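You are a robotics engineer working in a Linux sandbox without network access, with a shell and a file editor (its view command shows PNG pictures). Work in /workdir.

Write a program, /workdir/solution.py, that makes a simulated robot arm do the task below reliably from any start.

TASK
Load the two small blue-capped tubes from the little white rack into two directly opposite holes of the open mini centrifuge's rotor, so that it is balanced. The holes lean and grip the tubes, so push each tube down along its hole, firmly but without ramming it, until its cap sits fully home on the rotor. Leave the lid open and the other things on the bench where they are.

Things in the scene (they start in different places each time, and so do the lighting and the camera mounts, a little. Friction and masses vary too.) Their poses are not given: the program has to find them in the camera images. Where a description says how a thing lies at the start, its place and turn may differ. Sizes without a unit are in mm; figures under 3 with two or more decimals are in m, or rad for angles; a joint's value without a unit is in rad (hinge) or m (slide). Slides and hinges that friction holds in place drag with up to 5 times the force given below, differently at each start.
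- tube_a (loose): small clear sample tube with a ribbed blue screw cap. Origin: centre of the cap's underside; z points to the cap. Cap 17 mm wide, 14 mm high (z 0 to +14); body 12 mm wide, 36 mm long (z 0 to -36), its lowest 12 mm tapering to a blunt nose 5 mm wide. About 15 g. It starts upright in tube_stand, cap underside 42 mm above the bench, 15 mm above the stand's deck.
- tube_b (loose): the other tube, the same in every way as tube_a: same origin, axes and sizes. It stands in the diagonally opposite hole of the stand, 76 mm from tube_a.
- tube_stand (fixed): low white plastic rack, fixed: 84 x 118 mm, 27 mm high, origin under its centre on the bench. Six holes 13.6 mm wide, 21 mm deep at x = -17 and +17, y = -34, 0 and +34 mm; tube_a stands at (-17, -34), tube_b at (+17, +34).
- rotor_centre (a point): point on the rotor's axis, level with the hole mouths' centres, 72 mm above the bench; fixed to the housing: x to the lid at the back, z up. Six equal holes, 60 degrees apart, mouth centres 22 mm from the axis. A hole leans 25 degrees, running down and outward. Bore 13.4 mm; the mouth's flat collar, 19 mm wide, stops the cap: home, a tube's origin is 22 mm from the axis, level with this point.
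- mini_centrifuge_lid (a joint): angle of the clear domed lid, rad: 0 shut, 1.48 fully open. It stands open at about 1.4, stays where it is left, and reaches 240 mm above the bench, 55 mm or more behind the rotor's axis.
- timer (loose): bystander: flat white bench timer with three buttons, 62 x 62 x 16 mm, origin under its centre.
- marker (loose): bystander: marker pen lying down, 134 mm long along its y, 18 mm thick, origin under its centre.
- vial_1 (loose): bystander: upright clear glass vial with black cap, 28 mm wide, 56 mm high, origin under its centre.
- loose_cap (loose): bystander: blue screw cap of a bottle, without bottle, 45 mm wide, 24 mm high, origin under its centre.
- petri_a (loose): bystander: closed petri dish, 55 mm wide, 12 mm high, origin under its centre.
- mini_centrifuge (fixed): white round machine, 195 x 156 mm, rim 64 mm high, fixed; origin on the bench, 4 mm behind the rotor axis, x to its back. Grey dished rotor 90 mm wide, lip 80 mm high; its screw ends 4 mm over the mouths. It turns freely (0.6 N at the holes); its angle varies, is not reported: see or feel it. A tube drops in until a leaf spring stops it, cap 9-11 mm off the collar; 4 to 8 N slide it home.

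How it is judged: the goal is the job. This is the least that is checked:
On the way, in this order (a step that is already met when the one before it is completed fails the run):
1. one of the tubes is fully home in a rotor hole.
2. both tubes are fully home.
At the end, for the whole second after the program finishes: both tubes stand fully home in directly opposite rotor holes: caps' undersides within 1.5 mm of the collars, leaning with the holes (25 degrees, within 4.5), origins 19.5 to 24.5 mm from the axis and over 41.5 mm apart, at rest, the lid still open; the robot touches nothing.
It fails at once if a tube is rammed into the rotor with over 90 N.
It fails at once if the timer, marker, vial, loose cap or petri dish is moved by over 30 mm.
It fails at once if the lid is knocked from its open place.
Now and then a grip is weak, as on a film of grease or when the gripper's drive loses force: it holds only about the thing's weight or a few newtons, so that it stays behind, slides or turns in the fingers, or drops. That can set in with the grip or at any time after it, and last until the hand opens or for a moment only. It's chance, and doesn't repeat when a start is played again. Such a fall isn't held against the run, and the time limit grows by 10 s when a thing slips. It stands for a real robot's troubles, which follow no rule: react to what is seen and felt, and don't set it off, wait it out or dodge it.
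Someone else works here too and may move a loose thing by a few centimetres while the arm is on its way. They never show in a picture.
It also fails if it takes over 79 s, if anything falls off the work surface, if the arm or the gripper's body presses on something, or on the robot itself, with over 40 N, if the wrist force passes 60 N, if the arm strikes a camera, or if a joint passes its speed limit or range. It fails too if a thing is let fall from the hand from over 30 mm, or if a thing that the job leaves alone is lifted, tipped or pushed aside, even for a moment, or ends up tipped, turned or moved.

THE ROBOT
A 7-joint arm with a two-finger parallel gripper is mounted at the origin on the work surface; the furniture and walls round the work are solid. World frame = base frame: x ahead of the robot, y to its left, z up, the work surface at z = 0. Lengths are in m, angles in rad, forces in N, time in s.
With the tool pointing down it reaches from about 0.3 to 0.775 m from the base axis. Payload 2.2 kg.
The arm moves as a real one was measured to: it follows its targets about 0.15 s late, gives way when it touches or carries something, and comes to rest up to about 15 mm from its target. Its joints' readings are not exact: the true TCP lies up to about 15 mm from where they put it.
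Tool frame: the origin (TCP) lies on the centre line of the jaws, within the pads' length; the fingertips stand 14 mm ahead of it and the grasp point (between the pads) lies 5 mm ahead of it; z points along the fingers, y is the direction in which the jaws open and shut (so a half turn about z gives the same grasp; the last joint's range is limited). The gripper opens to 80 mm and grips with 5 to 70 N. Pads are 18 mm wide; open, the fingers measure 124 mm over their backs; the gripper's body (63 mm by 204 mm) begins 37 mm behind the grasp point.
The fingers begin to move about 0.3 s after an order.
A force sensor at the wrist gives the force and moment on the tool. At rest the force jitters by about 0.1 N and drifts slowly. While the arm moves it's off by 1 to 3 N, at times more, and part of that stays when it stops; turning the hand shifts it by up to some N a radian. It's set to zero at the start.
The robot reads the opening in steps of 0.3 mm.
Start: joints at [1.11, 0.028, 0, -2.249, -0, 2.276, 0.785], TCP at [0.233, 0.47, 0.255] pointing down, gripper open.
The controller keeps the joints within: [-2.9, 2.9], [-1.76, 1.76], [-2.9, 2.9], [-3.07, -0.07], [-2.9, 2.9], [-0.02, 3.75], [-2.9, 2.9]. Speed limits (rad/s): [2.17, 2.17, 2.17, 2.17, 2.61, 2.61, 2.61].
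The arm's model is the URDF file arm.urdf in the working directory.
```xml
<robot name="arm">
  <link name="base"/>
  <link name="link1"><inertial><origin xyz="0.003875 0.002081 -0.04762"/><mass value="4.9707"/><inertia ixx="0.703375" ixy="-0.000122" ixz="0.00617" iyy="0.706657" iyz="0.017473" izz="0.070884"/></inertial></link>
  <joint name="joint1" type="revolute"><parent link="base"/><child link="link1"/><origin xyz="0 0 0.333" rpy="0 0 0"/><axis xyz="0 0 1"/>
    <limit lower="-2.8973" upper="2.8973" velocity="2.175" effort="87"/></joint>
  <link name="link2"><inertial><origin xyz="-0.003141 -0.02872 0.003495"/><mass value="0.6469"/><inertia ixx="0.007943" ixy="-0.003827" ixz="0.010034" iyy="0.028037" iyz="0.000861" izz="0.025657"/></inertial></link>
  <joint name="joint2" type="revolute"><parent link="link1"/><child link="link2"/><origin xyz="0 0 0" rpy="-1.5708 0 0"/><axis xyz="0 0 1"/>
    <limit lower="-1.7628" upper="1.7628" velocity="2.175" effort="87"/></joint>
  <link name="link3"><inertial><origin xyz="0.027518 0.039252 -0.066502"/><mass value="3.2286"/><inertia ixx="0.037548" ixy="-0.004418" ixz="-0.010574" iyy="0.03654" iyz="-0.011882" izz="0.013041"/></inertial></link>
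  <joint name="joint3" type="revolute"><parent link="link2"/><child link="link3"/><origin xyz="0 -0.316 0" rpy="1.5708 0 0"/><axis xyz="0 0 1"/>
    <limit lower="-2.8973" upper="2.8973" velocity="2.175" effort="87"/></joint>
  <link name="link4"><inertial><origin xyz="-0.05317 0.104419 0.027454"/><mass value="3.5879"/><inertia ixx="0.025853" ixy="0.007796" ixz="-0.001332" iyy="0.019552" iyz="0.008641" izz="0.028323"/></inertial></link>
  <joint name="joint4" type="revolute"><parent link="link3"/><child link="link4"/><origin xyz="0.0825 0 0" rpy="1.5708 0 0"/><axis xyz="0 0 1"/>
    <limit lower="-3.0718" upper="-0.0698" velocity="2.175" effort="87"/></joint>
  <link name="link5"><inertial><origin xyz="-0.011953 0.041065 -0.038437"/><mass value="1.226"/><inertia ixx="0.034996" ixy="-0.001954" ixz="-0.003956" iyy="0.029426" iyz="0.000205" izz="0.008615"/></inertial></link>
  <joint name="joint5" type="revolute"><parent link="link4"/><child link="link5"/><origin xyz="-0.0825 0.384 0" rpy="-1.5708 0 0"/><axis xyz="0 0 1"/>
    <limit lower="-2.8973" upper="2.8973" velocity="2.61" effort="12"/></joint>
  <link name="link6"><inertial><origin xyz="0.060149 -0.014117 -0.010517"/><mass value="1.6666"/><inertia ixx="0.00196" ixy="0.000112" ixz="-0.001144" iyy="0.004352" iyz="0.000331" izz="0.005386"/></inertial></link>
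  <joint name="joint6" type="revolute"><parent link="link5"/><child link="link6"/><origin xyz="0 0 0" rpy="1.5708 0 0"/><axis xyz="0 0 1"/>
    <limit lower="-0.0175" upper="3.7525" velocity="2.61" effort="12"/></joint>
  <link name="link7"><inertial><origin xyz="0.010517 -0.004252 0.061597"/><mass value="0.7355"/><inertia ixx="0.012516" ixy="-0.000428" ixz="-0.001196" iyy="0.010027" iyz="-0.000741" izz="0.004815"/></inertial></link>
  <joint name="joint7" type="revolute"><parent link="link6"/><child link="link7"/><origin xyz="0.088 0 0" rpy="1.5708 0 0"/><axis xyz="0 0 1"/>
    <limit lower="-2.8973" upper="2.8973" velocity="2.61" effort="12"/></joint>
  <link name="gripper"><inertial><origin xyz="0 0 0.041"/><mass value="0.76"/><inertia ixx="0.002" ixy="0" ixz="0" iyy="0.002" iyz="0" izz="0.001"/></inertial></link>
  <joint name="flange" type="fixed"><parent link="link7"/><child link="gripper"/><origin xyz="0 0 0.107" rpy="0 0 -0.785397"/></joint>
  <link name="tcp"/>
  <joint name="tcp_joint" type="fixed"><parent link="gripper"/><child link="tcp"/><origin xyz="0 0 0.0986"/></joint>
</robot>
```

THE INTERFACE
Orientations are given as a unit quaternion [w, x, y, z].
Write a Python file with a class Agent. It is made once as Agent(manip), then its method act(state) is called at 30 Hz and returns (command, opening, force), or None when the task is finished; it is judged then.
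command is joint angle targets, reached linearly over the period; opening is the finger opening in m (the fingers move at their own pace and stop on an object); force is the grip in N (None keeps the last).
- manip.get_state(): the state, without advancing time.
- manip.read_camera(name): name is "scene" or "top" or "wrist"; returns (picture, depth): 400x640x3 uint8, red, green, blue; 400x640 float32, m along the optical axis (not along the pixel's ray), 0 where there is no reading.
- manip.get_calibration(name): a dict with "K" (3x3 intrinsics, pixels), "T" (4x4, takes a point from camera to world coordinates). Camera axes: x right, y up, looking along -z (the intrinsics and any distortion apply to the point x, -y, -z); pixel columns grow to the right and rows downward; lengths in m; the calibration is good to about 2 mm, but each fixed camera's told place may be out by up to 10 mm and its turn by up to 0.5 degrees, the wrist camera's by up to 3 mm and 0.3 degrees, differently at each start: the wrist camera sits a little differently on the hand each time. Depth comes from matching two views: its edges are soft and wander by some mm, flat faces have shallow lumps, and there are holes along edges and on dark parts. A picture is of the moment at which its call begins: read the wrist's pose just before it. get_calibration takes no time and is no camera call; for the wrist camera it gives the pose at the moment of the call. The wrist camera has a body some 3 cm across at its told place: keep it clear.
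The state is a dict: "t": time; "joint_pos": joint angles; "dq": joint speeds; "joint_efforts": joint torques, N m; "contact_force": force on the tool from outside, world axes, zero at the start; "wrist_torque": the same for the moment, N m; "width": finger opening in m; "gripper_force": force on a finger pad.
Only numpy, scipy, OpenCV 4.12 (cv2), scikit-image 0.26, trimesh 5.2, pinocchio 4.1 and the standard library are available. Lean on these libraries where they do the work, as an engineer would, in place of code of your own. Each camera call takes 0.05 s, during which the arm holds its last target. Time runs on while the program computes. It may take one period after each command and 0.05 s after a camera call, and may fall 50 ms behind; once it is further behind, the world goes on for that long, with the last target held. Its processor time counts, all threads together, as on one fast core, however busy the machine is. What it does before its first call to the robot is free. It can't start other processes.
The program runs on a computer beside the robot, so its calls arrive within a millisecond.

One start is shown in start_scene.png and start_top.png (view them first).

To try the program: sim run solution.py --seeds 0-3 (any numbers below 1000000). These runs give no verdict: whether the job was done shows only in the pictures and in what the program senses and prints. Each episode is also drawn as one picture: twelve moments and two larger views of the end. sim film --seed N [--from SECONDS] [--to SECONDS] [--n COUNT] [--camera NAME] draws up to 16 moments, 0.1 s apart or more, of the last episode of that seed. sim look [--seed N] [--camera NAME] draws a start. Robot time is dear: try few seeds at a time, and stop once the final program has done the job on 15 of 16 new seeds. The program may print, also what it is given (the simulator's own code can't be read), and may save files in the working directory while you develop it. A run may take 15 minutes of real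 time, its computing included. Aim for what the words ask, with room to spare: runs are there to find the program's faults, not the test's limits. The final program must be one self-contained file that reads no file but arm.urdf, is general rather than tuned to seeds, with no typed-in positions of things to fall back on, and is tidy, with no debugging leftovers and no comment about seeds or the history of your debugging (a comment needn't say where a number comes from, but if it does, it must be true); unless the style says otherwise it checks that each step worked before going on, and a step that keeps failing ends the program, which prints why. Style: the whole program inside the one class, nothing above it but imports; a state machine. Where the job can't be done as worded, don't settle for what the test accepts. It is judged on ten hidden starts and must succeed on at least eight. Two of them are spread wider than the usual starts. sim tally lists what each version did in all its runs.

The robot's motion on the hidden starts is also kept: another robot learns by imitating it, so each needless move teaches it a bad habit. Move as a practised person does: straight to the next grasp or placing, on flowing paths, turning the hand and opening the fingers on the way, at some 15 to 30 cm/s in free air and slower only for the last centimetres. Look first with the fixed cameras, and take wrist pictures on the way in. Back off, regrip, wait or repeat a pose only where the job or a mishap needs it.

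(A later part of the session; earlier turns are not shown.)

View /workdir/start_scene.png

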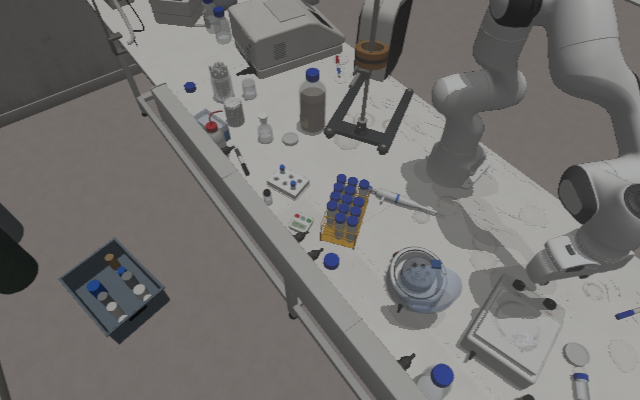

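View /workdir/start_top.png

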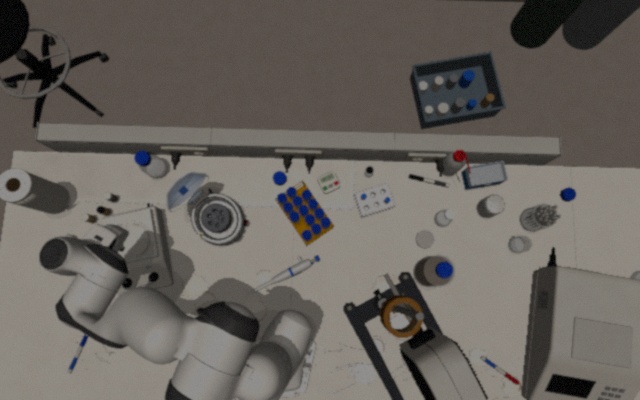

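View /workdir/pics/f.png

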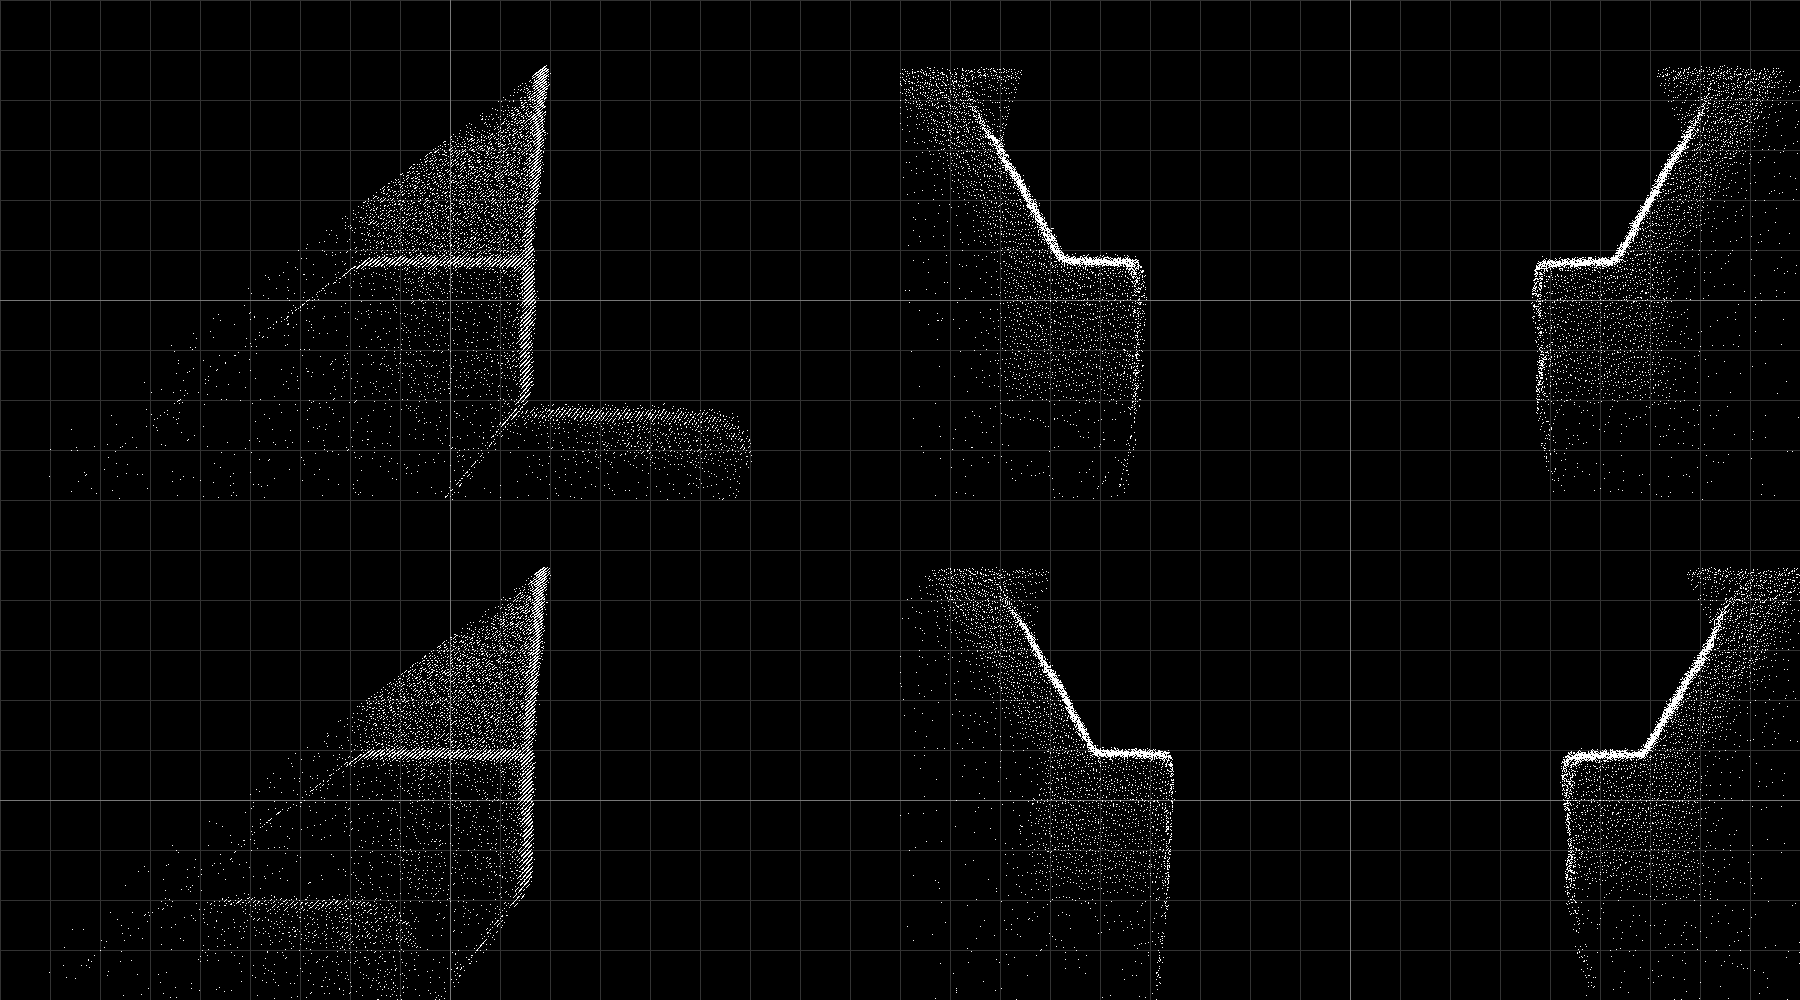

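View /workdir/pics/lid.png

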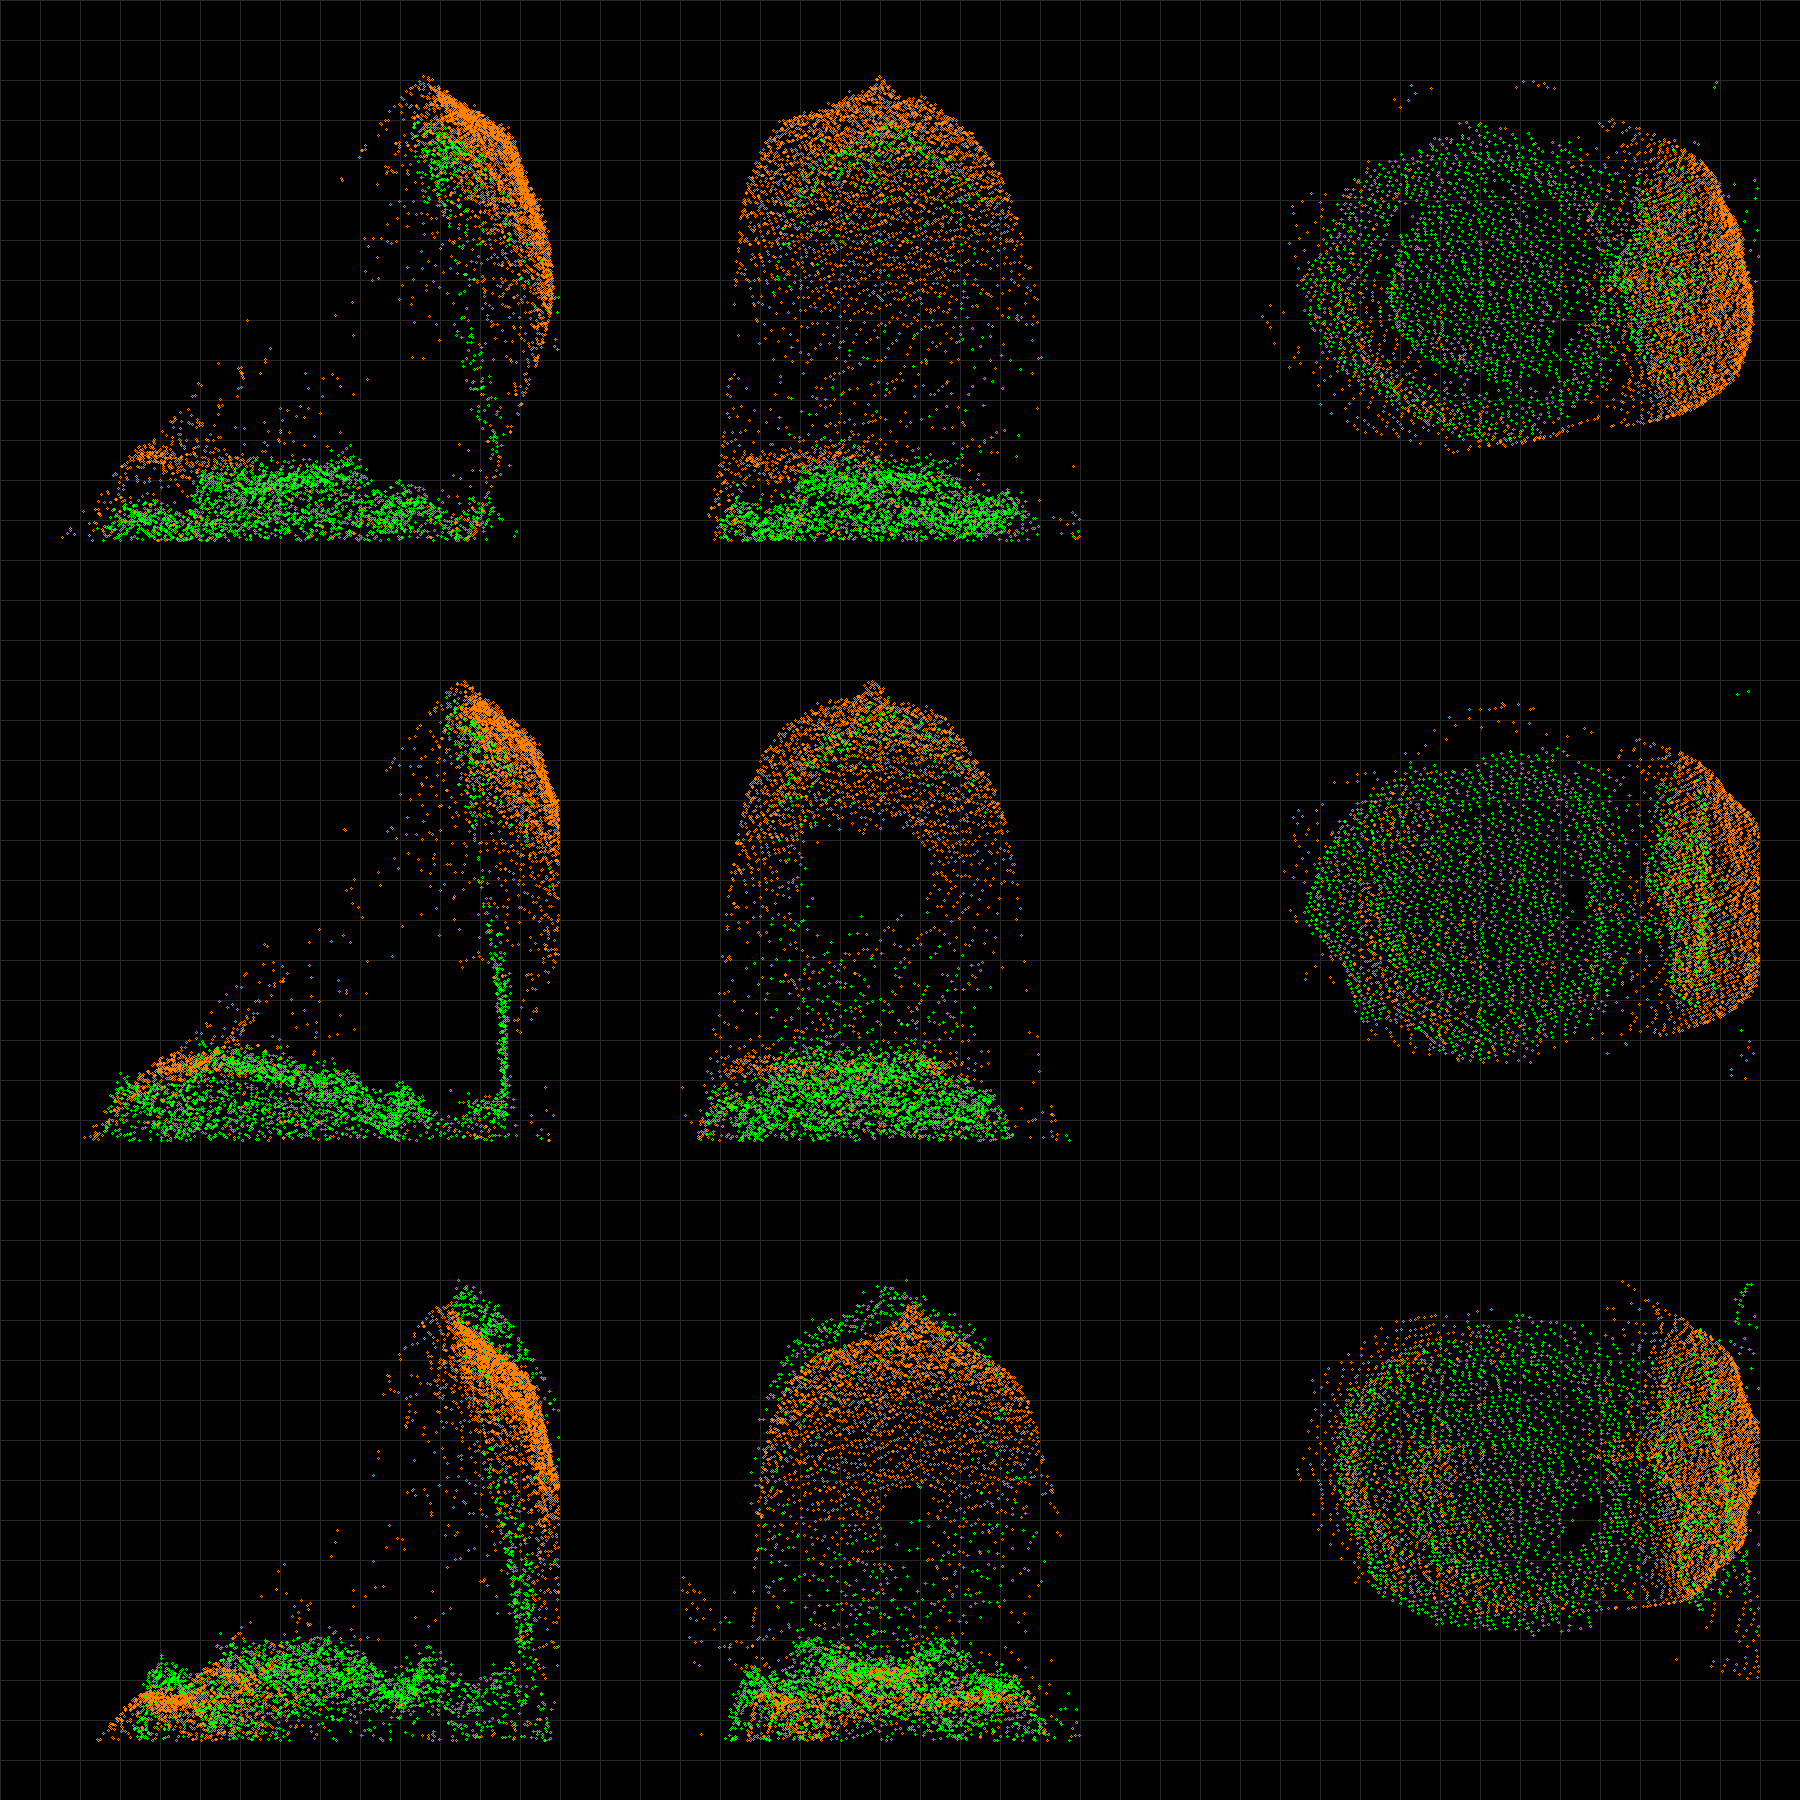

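```bash
cd /workdir; cat > dev/id3.py <<'E'
from c import *
from base import Base
import pinocchio as pin
from scipy.signal import lfilter
class A(Base):
    def run(s): yield
a=A(None)
logs=[pickle.load(open(f,'rb'))[0] for f in sorted(glob.glob('data/p1_*'))]
for delay,tc in ((.06,0),(.07,0),(.075,0),(.08,0),(.09,0),(.05,.025),(.03,.045),(.01,.065),(.06,.02)):
  X=[];Y=[];V=[];AC=[];DD=[]
  for log in logs:
    tt=[];cc=[]
    for k in range(1,len(log)): tt+=[log[k][0],log[k][0]+1/30-1e-4];cc+=[log[k-1][2],log[k][2]]
    cc=np.array(cc);tg=np.arange(0,29,.001);cg=np.array([np.interp(tg-delay,tt,cc[:,j]) for j in range(7)]).T
    if tc: al=.001/tc;cg=lfilter([al],[1,al-1],cg-cg[0],axis=0)+cg[0]
    for k in range(5,len(log)-1):
        st=log[k][3];c=cg[int(round(st['t']*1000))];q=st['joint_pos'];dq=st['dq']
        if c[6]<-2.85 or abs(dq).max()>1.5:continue
        J=pin.computeFrameJacobian(a.model,a.data,q,a.f,pin.LOCAL_WORLD_ALIGNED).copy()
        R=a.fk(q)[:3,:3]
        e=c-q;tau=st['joint_efforts']-pin.rnea(a.model,a.data,q,dq,0*dq)
        Jf=J[:3]+pin.skew(R[:,2]*.0986)@J[3:]
        ddq=(log[k+1][3]['dq']-log[k-1][3]['dq'])/(log[k+1][3]['t']-log[k-1][3]['t']);AC.append(pin.crba(a.model,a.data,q)@ddq);DD.append(ddq)
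        X.append(np.c_[np.diag(e),np.diag(-dq),Jf.T@Jf@e,J[3:].T@J[3:]@e,-Jf.T@Jf@dq,-J[3:].T@J[3:]@dq,np.eye(7)]);Y.append(tau);V.append(dq)
  X=np.array(X);Y=np.array(Y);V=np.array(V);AC=np.array(AC);DD=np.array(DD)
  w=np.linalg.lstsq(X.reshape(-1,X.shape[2]),Y.ravel(),rcond=None)[0]
  print(delay,tc,w[:7].round(1),w[7:14].round(1),w[14:18].round(1),'res',(Y-X@w).std(0).round(3))
for j in range(7):
    m=abs(V[:,j])>.012
    A_=np.c_[np.sign(V[m,j]),V[m,j],DD[m,j],np.ones(m.sum())];ww=np.linalg.lstsq(A_,Y[m,j]-AC[m,j],rcond=None)[0];print(j,m.sum(),ww,(A_@ww-Y[m,j]+AC[m,j]).std())
E
python dev/id3.py
cat > dev/reach.py <<'E'
from c import *
from base import Base
import pinocchio as pin
class A(Base):
    def run(s): yield
a=A(None)
def unit(v): return v/np.linalg.norm(v)
for c0 in ([.44,.26],[.39,.16]):
 for l in (25,55):
  for psi in (-30,0,30):
   for side,lean in((1,10),(1,20),(-1,0)):
    d=np.r_[np.cos(np.radians(l)),np.sin(np.radians(l)),0];o=side*np.r_[np.cos(np.radians(l+psi)),np.sin(np.radians(l+psi)),0]
    ax=-o*.4226+[0,0,.9063];y=unit(np.cross(ax,d));up=unit(np.cross(d,y));z=-(up*np.cos(np.radians(lean))-d*np.sin(np.radians(lean)));x=np.cross(y,z)
    assert x@d<0
    T=np.eye(4);T[:3,:3]=np.c_[x,y,z];T[:3,3]=np.r_[c0,.072]+o*.022+ax*.012-z*.005
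    out=[]
    for q3 in(-.5,0,.5):
        q=a.ik(T,np.array([.5-q3,.4,q3,-2.3,0,2.7,-2.6]),q3);out.append(str(q[[0,4,5,6]].round(2)))
    print(c0,l,psi,side,lean,*out)
E
python dev/reach.py
```

```text
0.06 0 [42.6 30.1 45.6 27.7 33.9 24.4  9.8] [5.7 6.6 4.9 6.2 3.1 2.  1. ] [662.7  14.5  37.3   2.1] res [0.066 0.093 0.068 0.079 0.04  0.061 0.035]
0.07 0 [41.5 30.9 46.  26.6 34.8 24.7 10. ] [5.1 6.7 4.8 6.  3.1 1.9 0.9] [707.7  14.6  34.    2. ] res [0.045 0.053 0.048 0.08  0.021 0.048 0.022]
0.075 0 [41.  31.3 45.9 26.1 35.1 24.8 10. ] [4.8 6.8 4.7 5.9 3.1 1.8 0.9] [726.9  14.7  31.8   1.9] res [0.039 0.042 0.042 0.084 0.022 0.045 0.022]
0.08 0 [40.5 31.8 45.8 25.5 35.4 25.  10.1] [4.4 6.8 4.5 5.7 3.  1.7 0.9] [745.9  14.7  29.5   1.8] res [0.04  0.044 0.04  0.091 0.03  0.045 0.027]
0.09 0 [39.5 32.6 46.  24.2 36.  25.3 10.2] [3.8 6.9 4.  5.5 2.9 1.5 0.8] [782.9  14.5  24.2   1.6] res [0.058 0.084 0.053 0.111 0.056 0.051 0.044]
0.05 0.025 [41.5 31.2 45.3 26.6 34.9 24.7 10. ] [4.9 6.6 4.8 5.9 3.  1.8 0.9] [713.3  14.7  31.8   1.9] res [0.04  0.047 0.043 0.08  0.021 0.046 0.022]
0.03 0.045 [42.3 31.2 44.2 27.4 34.7 24.6  9.9] [5.  6.4 4.8 5.9 3.  1.7 0.9] [691.1  14.6  30.9   1.9] res [0.045 0.061 0.045 0.076 0.025 0.05  0.026]
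0.01 0.065 [43.5 31.1 42.6 28.5 34.2 24.3  9.7] [5.2 6.1 4.7 5.8 2.9 1.7 0.8] [657.2  14.5  29.4   2. ] res [0.06  0.086 0.052 0.078 0.04  0.061 0.041]
0.06 0.02 [40.8 31.7 45.6 25.8 35.3 24.9 10.1] [4.5 6.7 4.6 5.8 3.  1.7 0.9] [737.5  14.7  29.8   1.8] res [0.038 0.042 0.039 0.088 0.027 0.044 0.025]
0 170 [ 0.8887 -0.6131  0.1262 -0.2451] 0.07626428048229235
1 165 [ 0.9698  0.0666  0.2938 -1.6336] 0.10082655431012552
2 49 [ 0.883  -8.7029  0.0258 -0.0405] 0.1278936542604803
3 187 [0.819  0.381  0.3352 0.9013] 0.16921089171966178
4 102 [ 0.7889 -0.0291  0.0371  0.0813] 0.018323941650247998
5 149 [0.8941 0.0016 0.0291 0.4011] 0.07718771208666753
6 196 [ 0.5013 -0.038   0.0354 -0.0012] 0.019538168167255343
[0.44, 0.26] 25 -30 1 10 [ 1.06 -0.25  2.88 -1.97] [ 0.5  -0.74  2.78 -1.63] [-0.   -1.03  2.65 -1.44]
[0.44, 0.26] 25 -30 1 20 [ 0.96 -0.94  3.07 -1.38] [ 0.45 -1.28  2.91 -1.16] [-0.04 -1.45  2.75 -1.09]
[0.44, 0.26] 25 -30 -1 0 [ 1.05  0.8   2.57 -2.91] [ 0.54  0.52  2.67 -2.73] [-0.01  0.15  2.73 -2.47]
[0.44, 0.26] 25 0 1 10 [ 1.12  0.62  2.87 -2.7 ] [ 0.52 -0.07  2.94 -2.2 ] [-0.06 -0.7   2.85 -1.74]
[0.44, 0.26] 25 0 1 20 [ 1.21  1.25  3.04 -3.23] [ 0.66  0.52  3.24 -2.66] [-0.13 -1.34  2.98 -1.19]
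[0.44, 0.26] 25 0 -1 0 [ 1.09  0.39  2.68 -2.53] [ 0.54 -0.    2.72 -2.26] [-0.01 -0.39  2.68 -1.98]
[0.44, 0.26] 25 30 1 10 [ 1.09  1.08  2.71 -3.12] [ 0.58  0.77  2.86 -2.92] [ 0.01  0.19  2.95 -2.5 ]
[0.44, 0.26] 25 30 1 20 [ 1.14  1.53  2.83 -3.5 ] [ 0.66  1.39  3.01 -3.45] [-0.14 -0.64  3.22 -1.82]
[0.44, 0.26] 25 30 -1 0 [ 1.08 -0.12  2.67 -2.08] [ 0.55 -0.47  2.61 -1.83] [ 0.03 -0.74  2.52 -1.65]
[0.44, 0.26] 55 -30 1 10 [ 1.12  0.29  3.05 -2.93] [ 0.46 -0.76  2.98 -2.13] [-0.06 -1.13  2.82 -1.88]
[0.44, 0.26] 55 -30 1 20 [ 1.24  1.57  3.08 -4.08] [ 0.36 -1.51  3.16 -1.49] [-0.13 -1.63  2.98 -1.49]
[0.44, 0.26] 55 -30 -1 0 [ 1.02  0.64  2.45 -3.31] [ 0.5   0.36  2.53 -3.12] [-0.03  0.04  2.56 -2.9 ]
[0.44, 0.26] 55 0 1 10 [ 1.12  0.79  2.79 -3.38] [ 0.57  0.28  2.9  -3.02] [-0.04 -0.42  2.89 -2.51]
[0.44, 0.26] 55 0 1 20 [ 1.15  1.34  2.86 -3.88] [ 0.65  1.08  3.02 -3.72] [-0.1  -0.56  3.14 -2.43]
[0.44, 0.26] 55 0 -1 0 [ 1.07  0.39  2.68 -3.07] [ 0.52 -0.    2.72 -2.8 ] [-0.03 -0.39  2.68 -2.52]
[0.44, 0.26] 55 30 1 10 [ 1.04  0.92  2.54 -3.51] [ 0.54  0.64  2.66 -3.33] [ 0.    0.25  2.75 -3.06]
[0.44, 0.26] 55 30 1 20 [ 1.06  1.27  2.61 -3.81] [ 0.57  1.08  2.76 -3.71] [ 0.05  0.77  2.9  -3.51]
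[0.44, 0.26] 55 30 -1 0 [ 1.06 -0.16  2.84 -2.58] [ 0.5  -0.6   2.77 -2.26] [-0.02 -0.89  2.66 -2.06]
[0.39, 0.16] 25 -30 1 10 [ 0.83 -0.8   2.99 -1.68] [ 0.3  -1.03  2.91 -1.51] [-0.21 -1.19  2.82 -1.41]
[0.39, 0.16] 25 -30 1 20 [ 0.75 -1.77  3.1  -0.79] [ 0.24 -1.75  2.99 -0.86] [-0.26 -1.76  2.89 -0.91]
[0.39, 0.16] 25 -30 -1 0 [ 0.93  0.75  2.68 -3.06] [ 0.4   0.6   2.73 -2.95] [-0.13  0.42  2.77 -2.82]
[0.39, 0.16] 25 0 1 10 [ 1.04  0.75  3.   -2.97] [ 0.4   0.08  3.07 -2.47] [-0.25 -0.68  3.02 -1.9 ]
[0.39, 0.16] 25 0 1 20 [ 1.12  1.75  3.07 -3.87] [ 0.35 -0.13  3.36 -2.31] [ 0.03  0.69  3.37 -3.01]
[0.39, 0.16] 25 0 -1 0 [ 0.94  0.24  2.83 -2.58] [ 0.39 -0.    2.84 -2.41] [-0.16 -0.24  2.83 -2.23]
[0.39, 0.16] 25 30 1 10 [ 0.98  1.15  2.79 -3.36] [ 0.47  0.99  2.88 -3.26] [-0.06  0.76  2.96 -3.1 ]
[0.39, 0.16] 25 30 1 20 [ 1.02  1.69  2.85 -3.83] [ 0.52  1.66  2.96 -3.86] [ 0.02  1.63  3.06 -3.88]
[0.39, 0.16] 25 30 -1 0 [ 0.9  -0.46  2.8  -1.95] [ 0.36 -0.64  2.75 -1.83] [-0.16 -0.79  2.7  -1.72]
[0.39, 0.16] 55 -30 1 10 [ 0.96  0.05  3.22 -2.9 ] [ 0.23 -1.22  3.09 -1.9 ] [-0.28 -1.39  2.98 -1.79]
[0.39, 0.16] 55 -30 1 20 [ 0.78 -0.51  3.5  -2.51] [ 0.38 -0.02  3.48 -2.95] [-0.33 -2.15  3.09 -1.1 ]
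[0.39, 0.16] 55 -30 -1 0 [ 0.88  0.54  2.57 -3.41] [ 0.36  0.38  2.61 -3.3 ] [-0.17  0.2   2.63 -3.17]
[0.39, 0.16] 55 0 1 10 [ 1.03  0.88  2.91 -3.62] [ 0.48  0.56  2.99 -3.39] [-0.14 -0.02  3.03 -2.96]
[0.39, 0.16] 55 0 1 20 [ 1.04  1.53  2.9  -4.23] [ 0.54  1.46  3.   -4.21] [ 0.04  1.34  3.1  -4.14]
[0.39, 0.16] 55 0 -1 0 [ 0.92  0.25  2.82 -3.13] [ 0.37 -0.    2.84 -2.95] [-0.19 -0.25  2.82 -2.77]
[0.39, 0.16] 55 30 1 10 [ 0.93  0.9   2.63 -3.68] [ 0.41  0.73  2.71 -3.57] [-0.12  0.53  2.77 -3.42]
[0.39, 0.16] 55 30 1 20 [ 0.93  1.28  2.66 -4.02] [ 0.42  1.19  2.75 -3.97] [-0.09  1.07  2.83 -3.9 ]
[0.39, 0.16] 55 30 -1 0 [ 0.83 -0.62  2.96 -2.37] [ 0.29 -0.85  2.9  -2.21] [-0.23 -1.01  2.83 -2.09]
```

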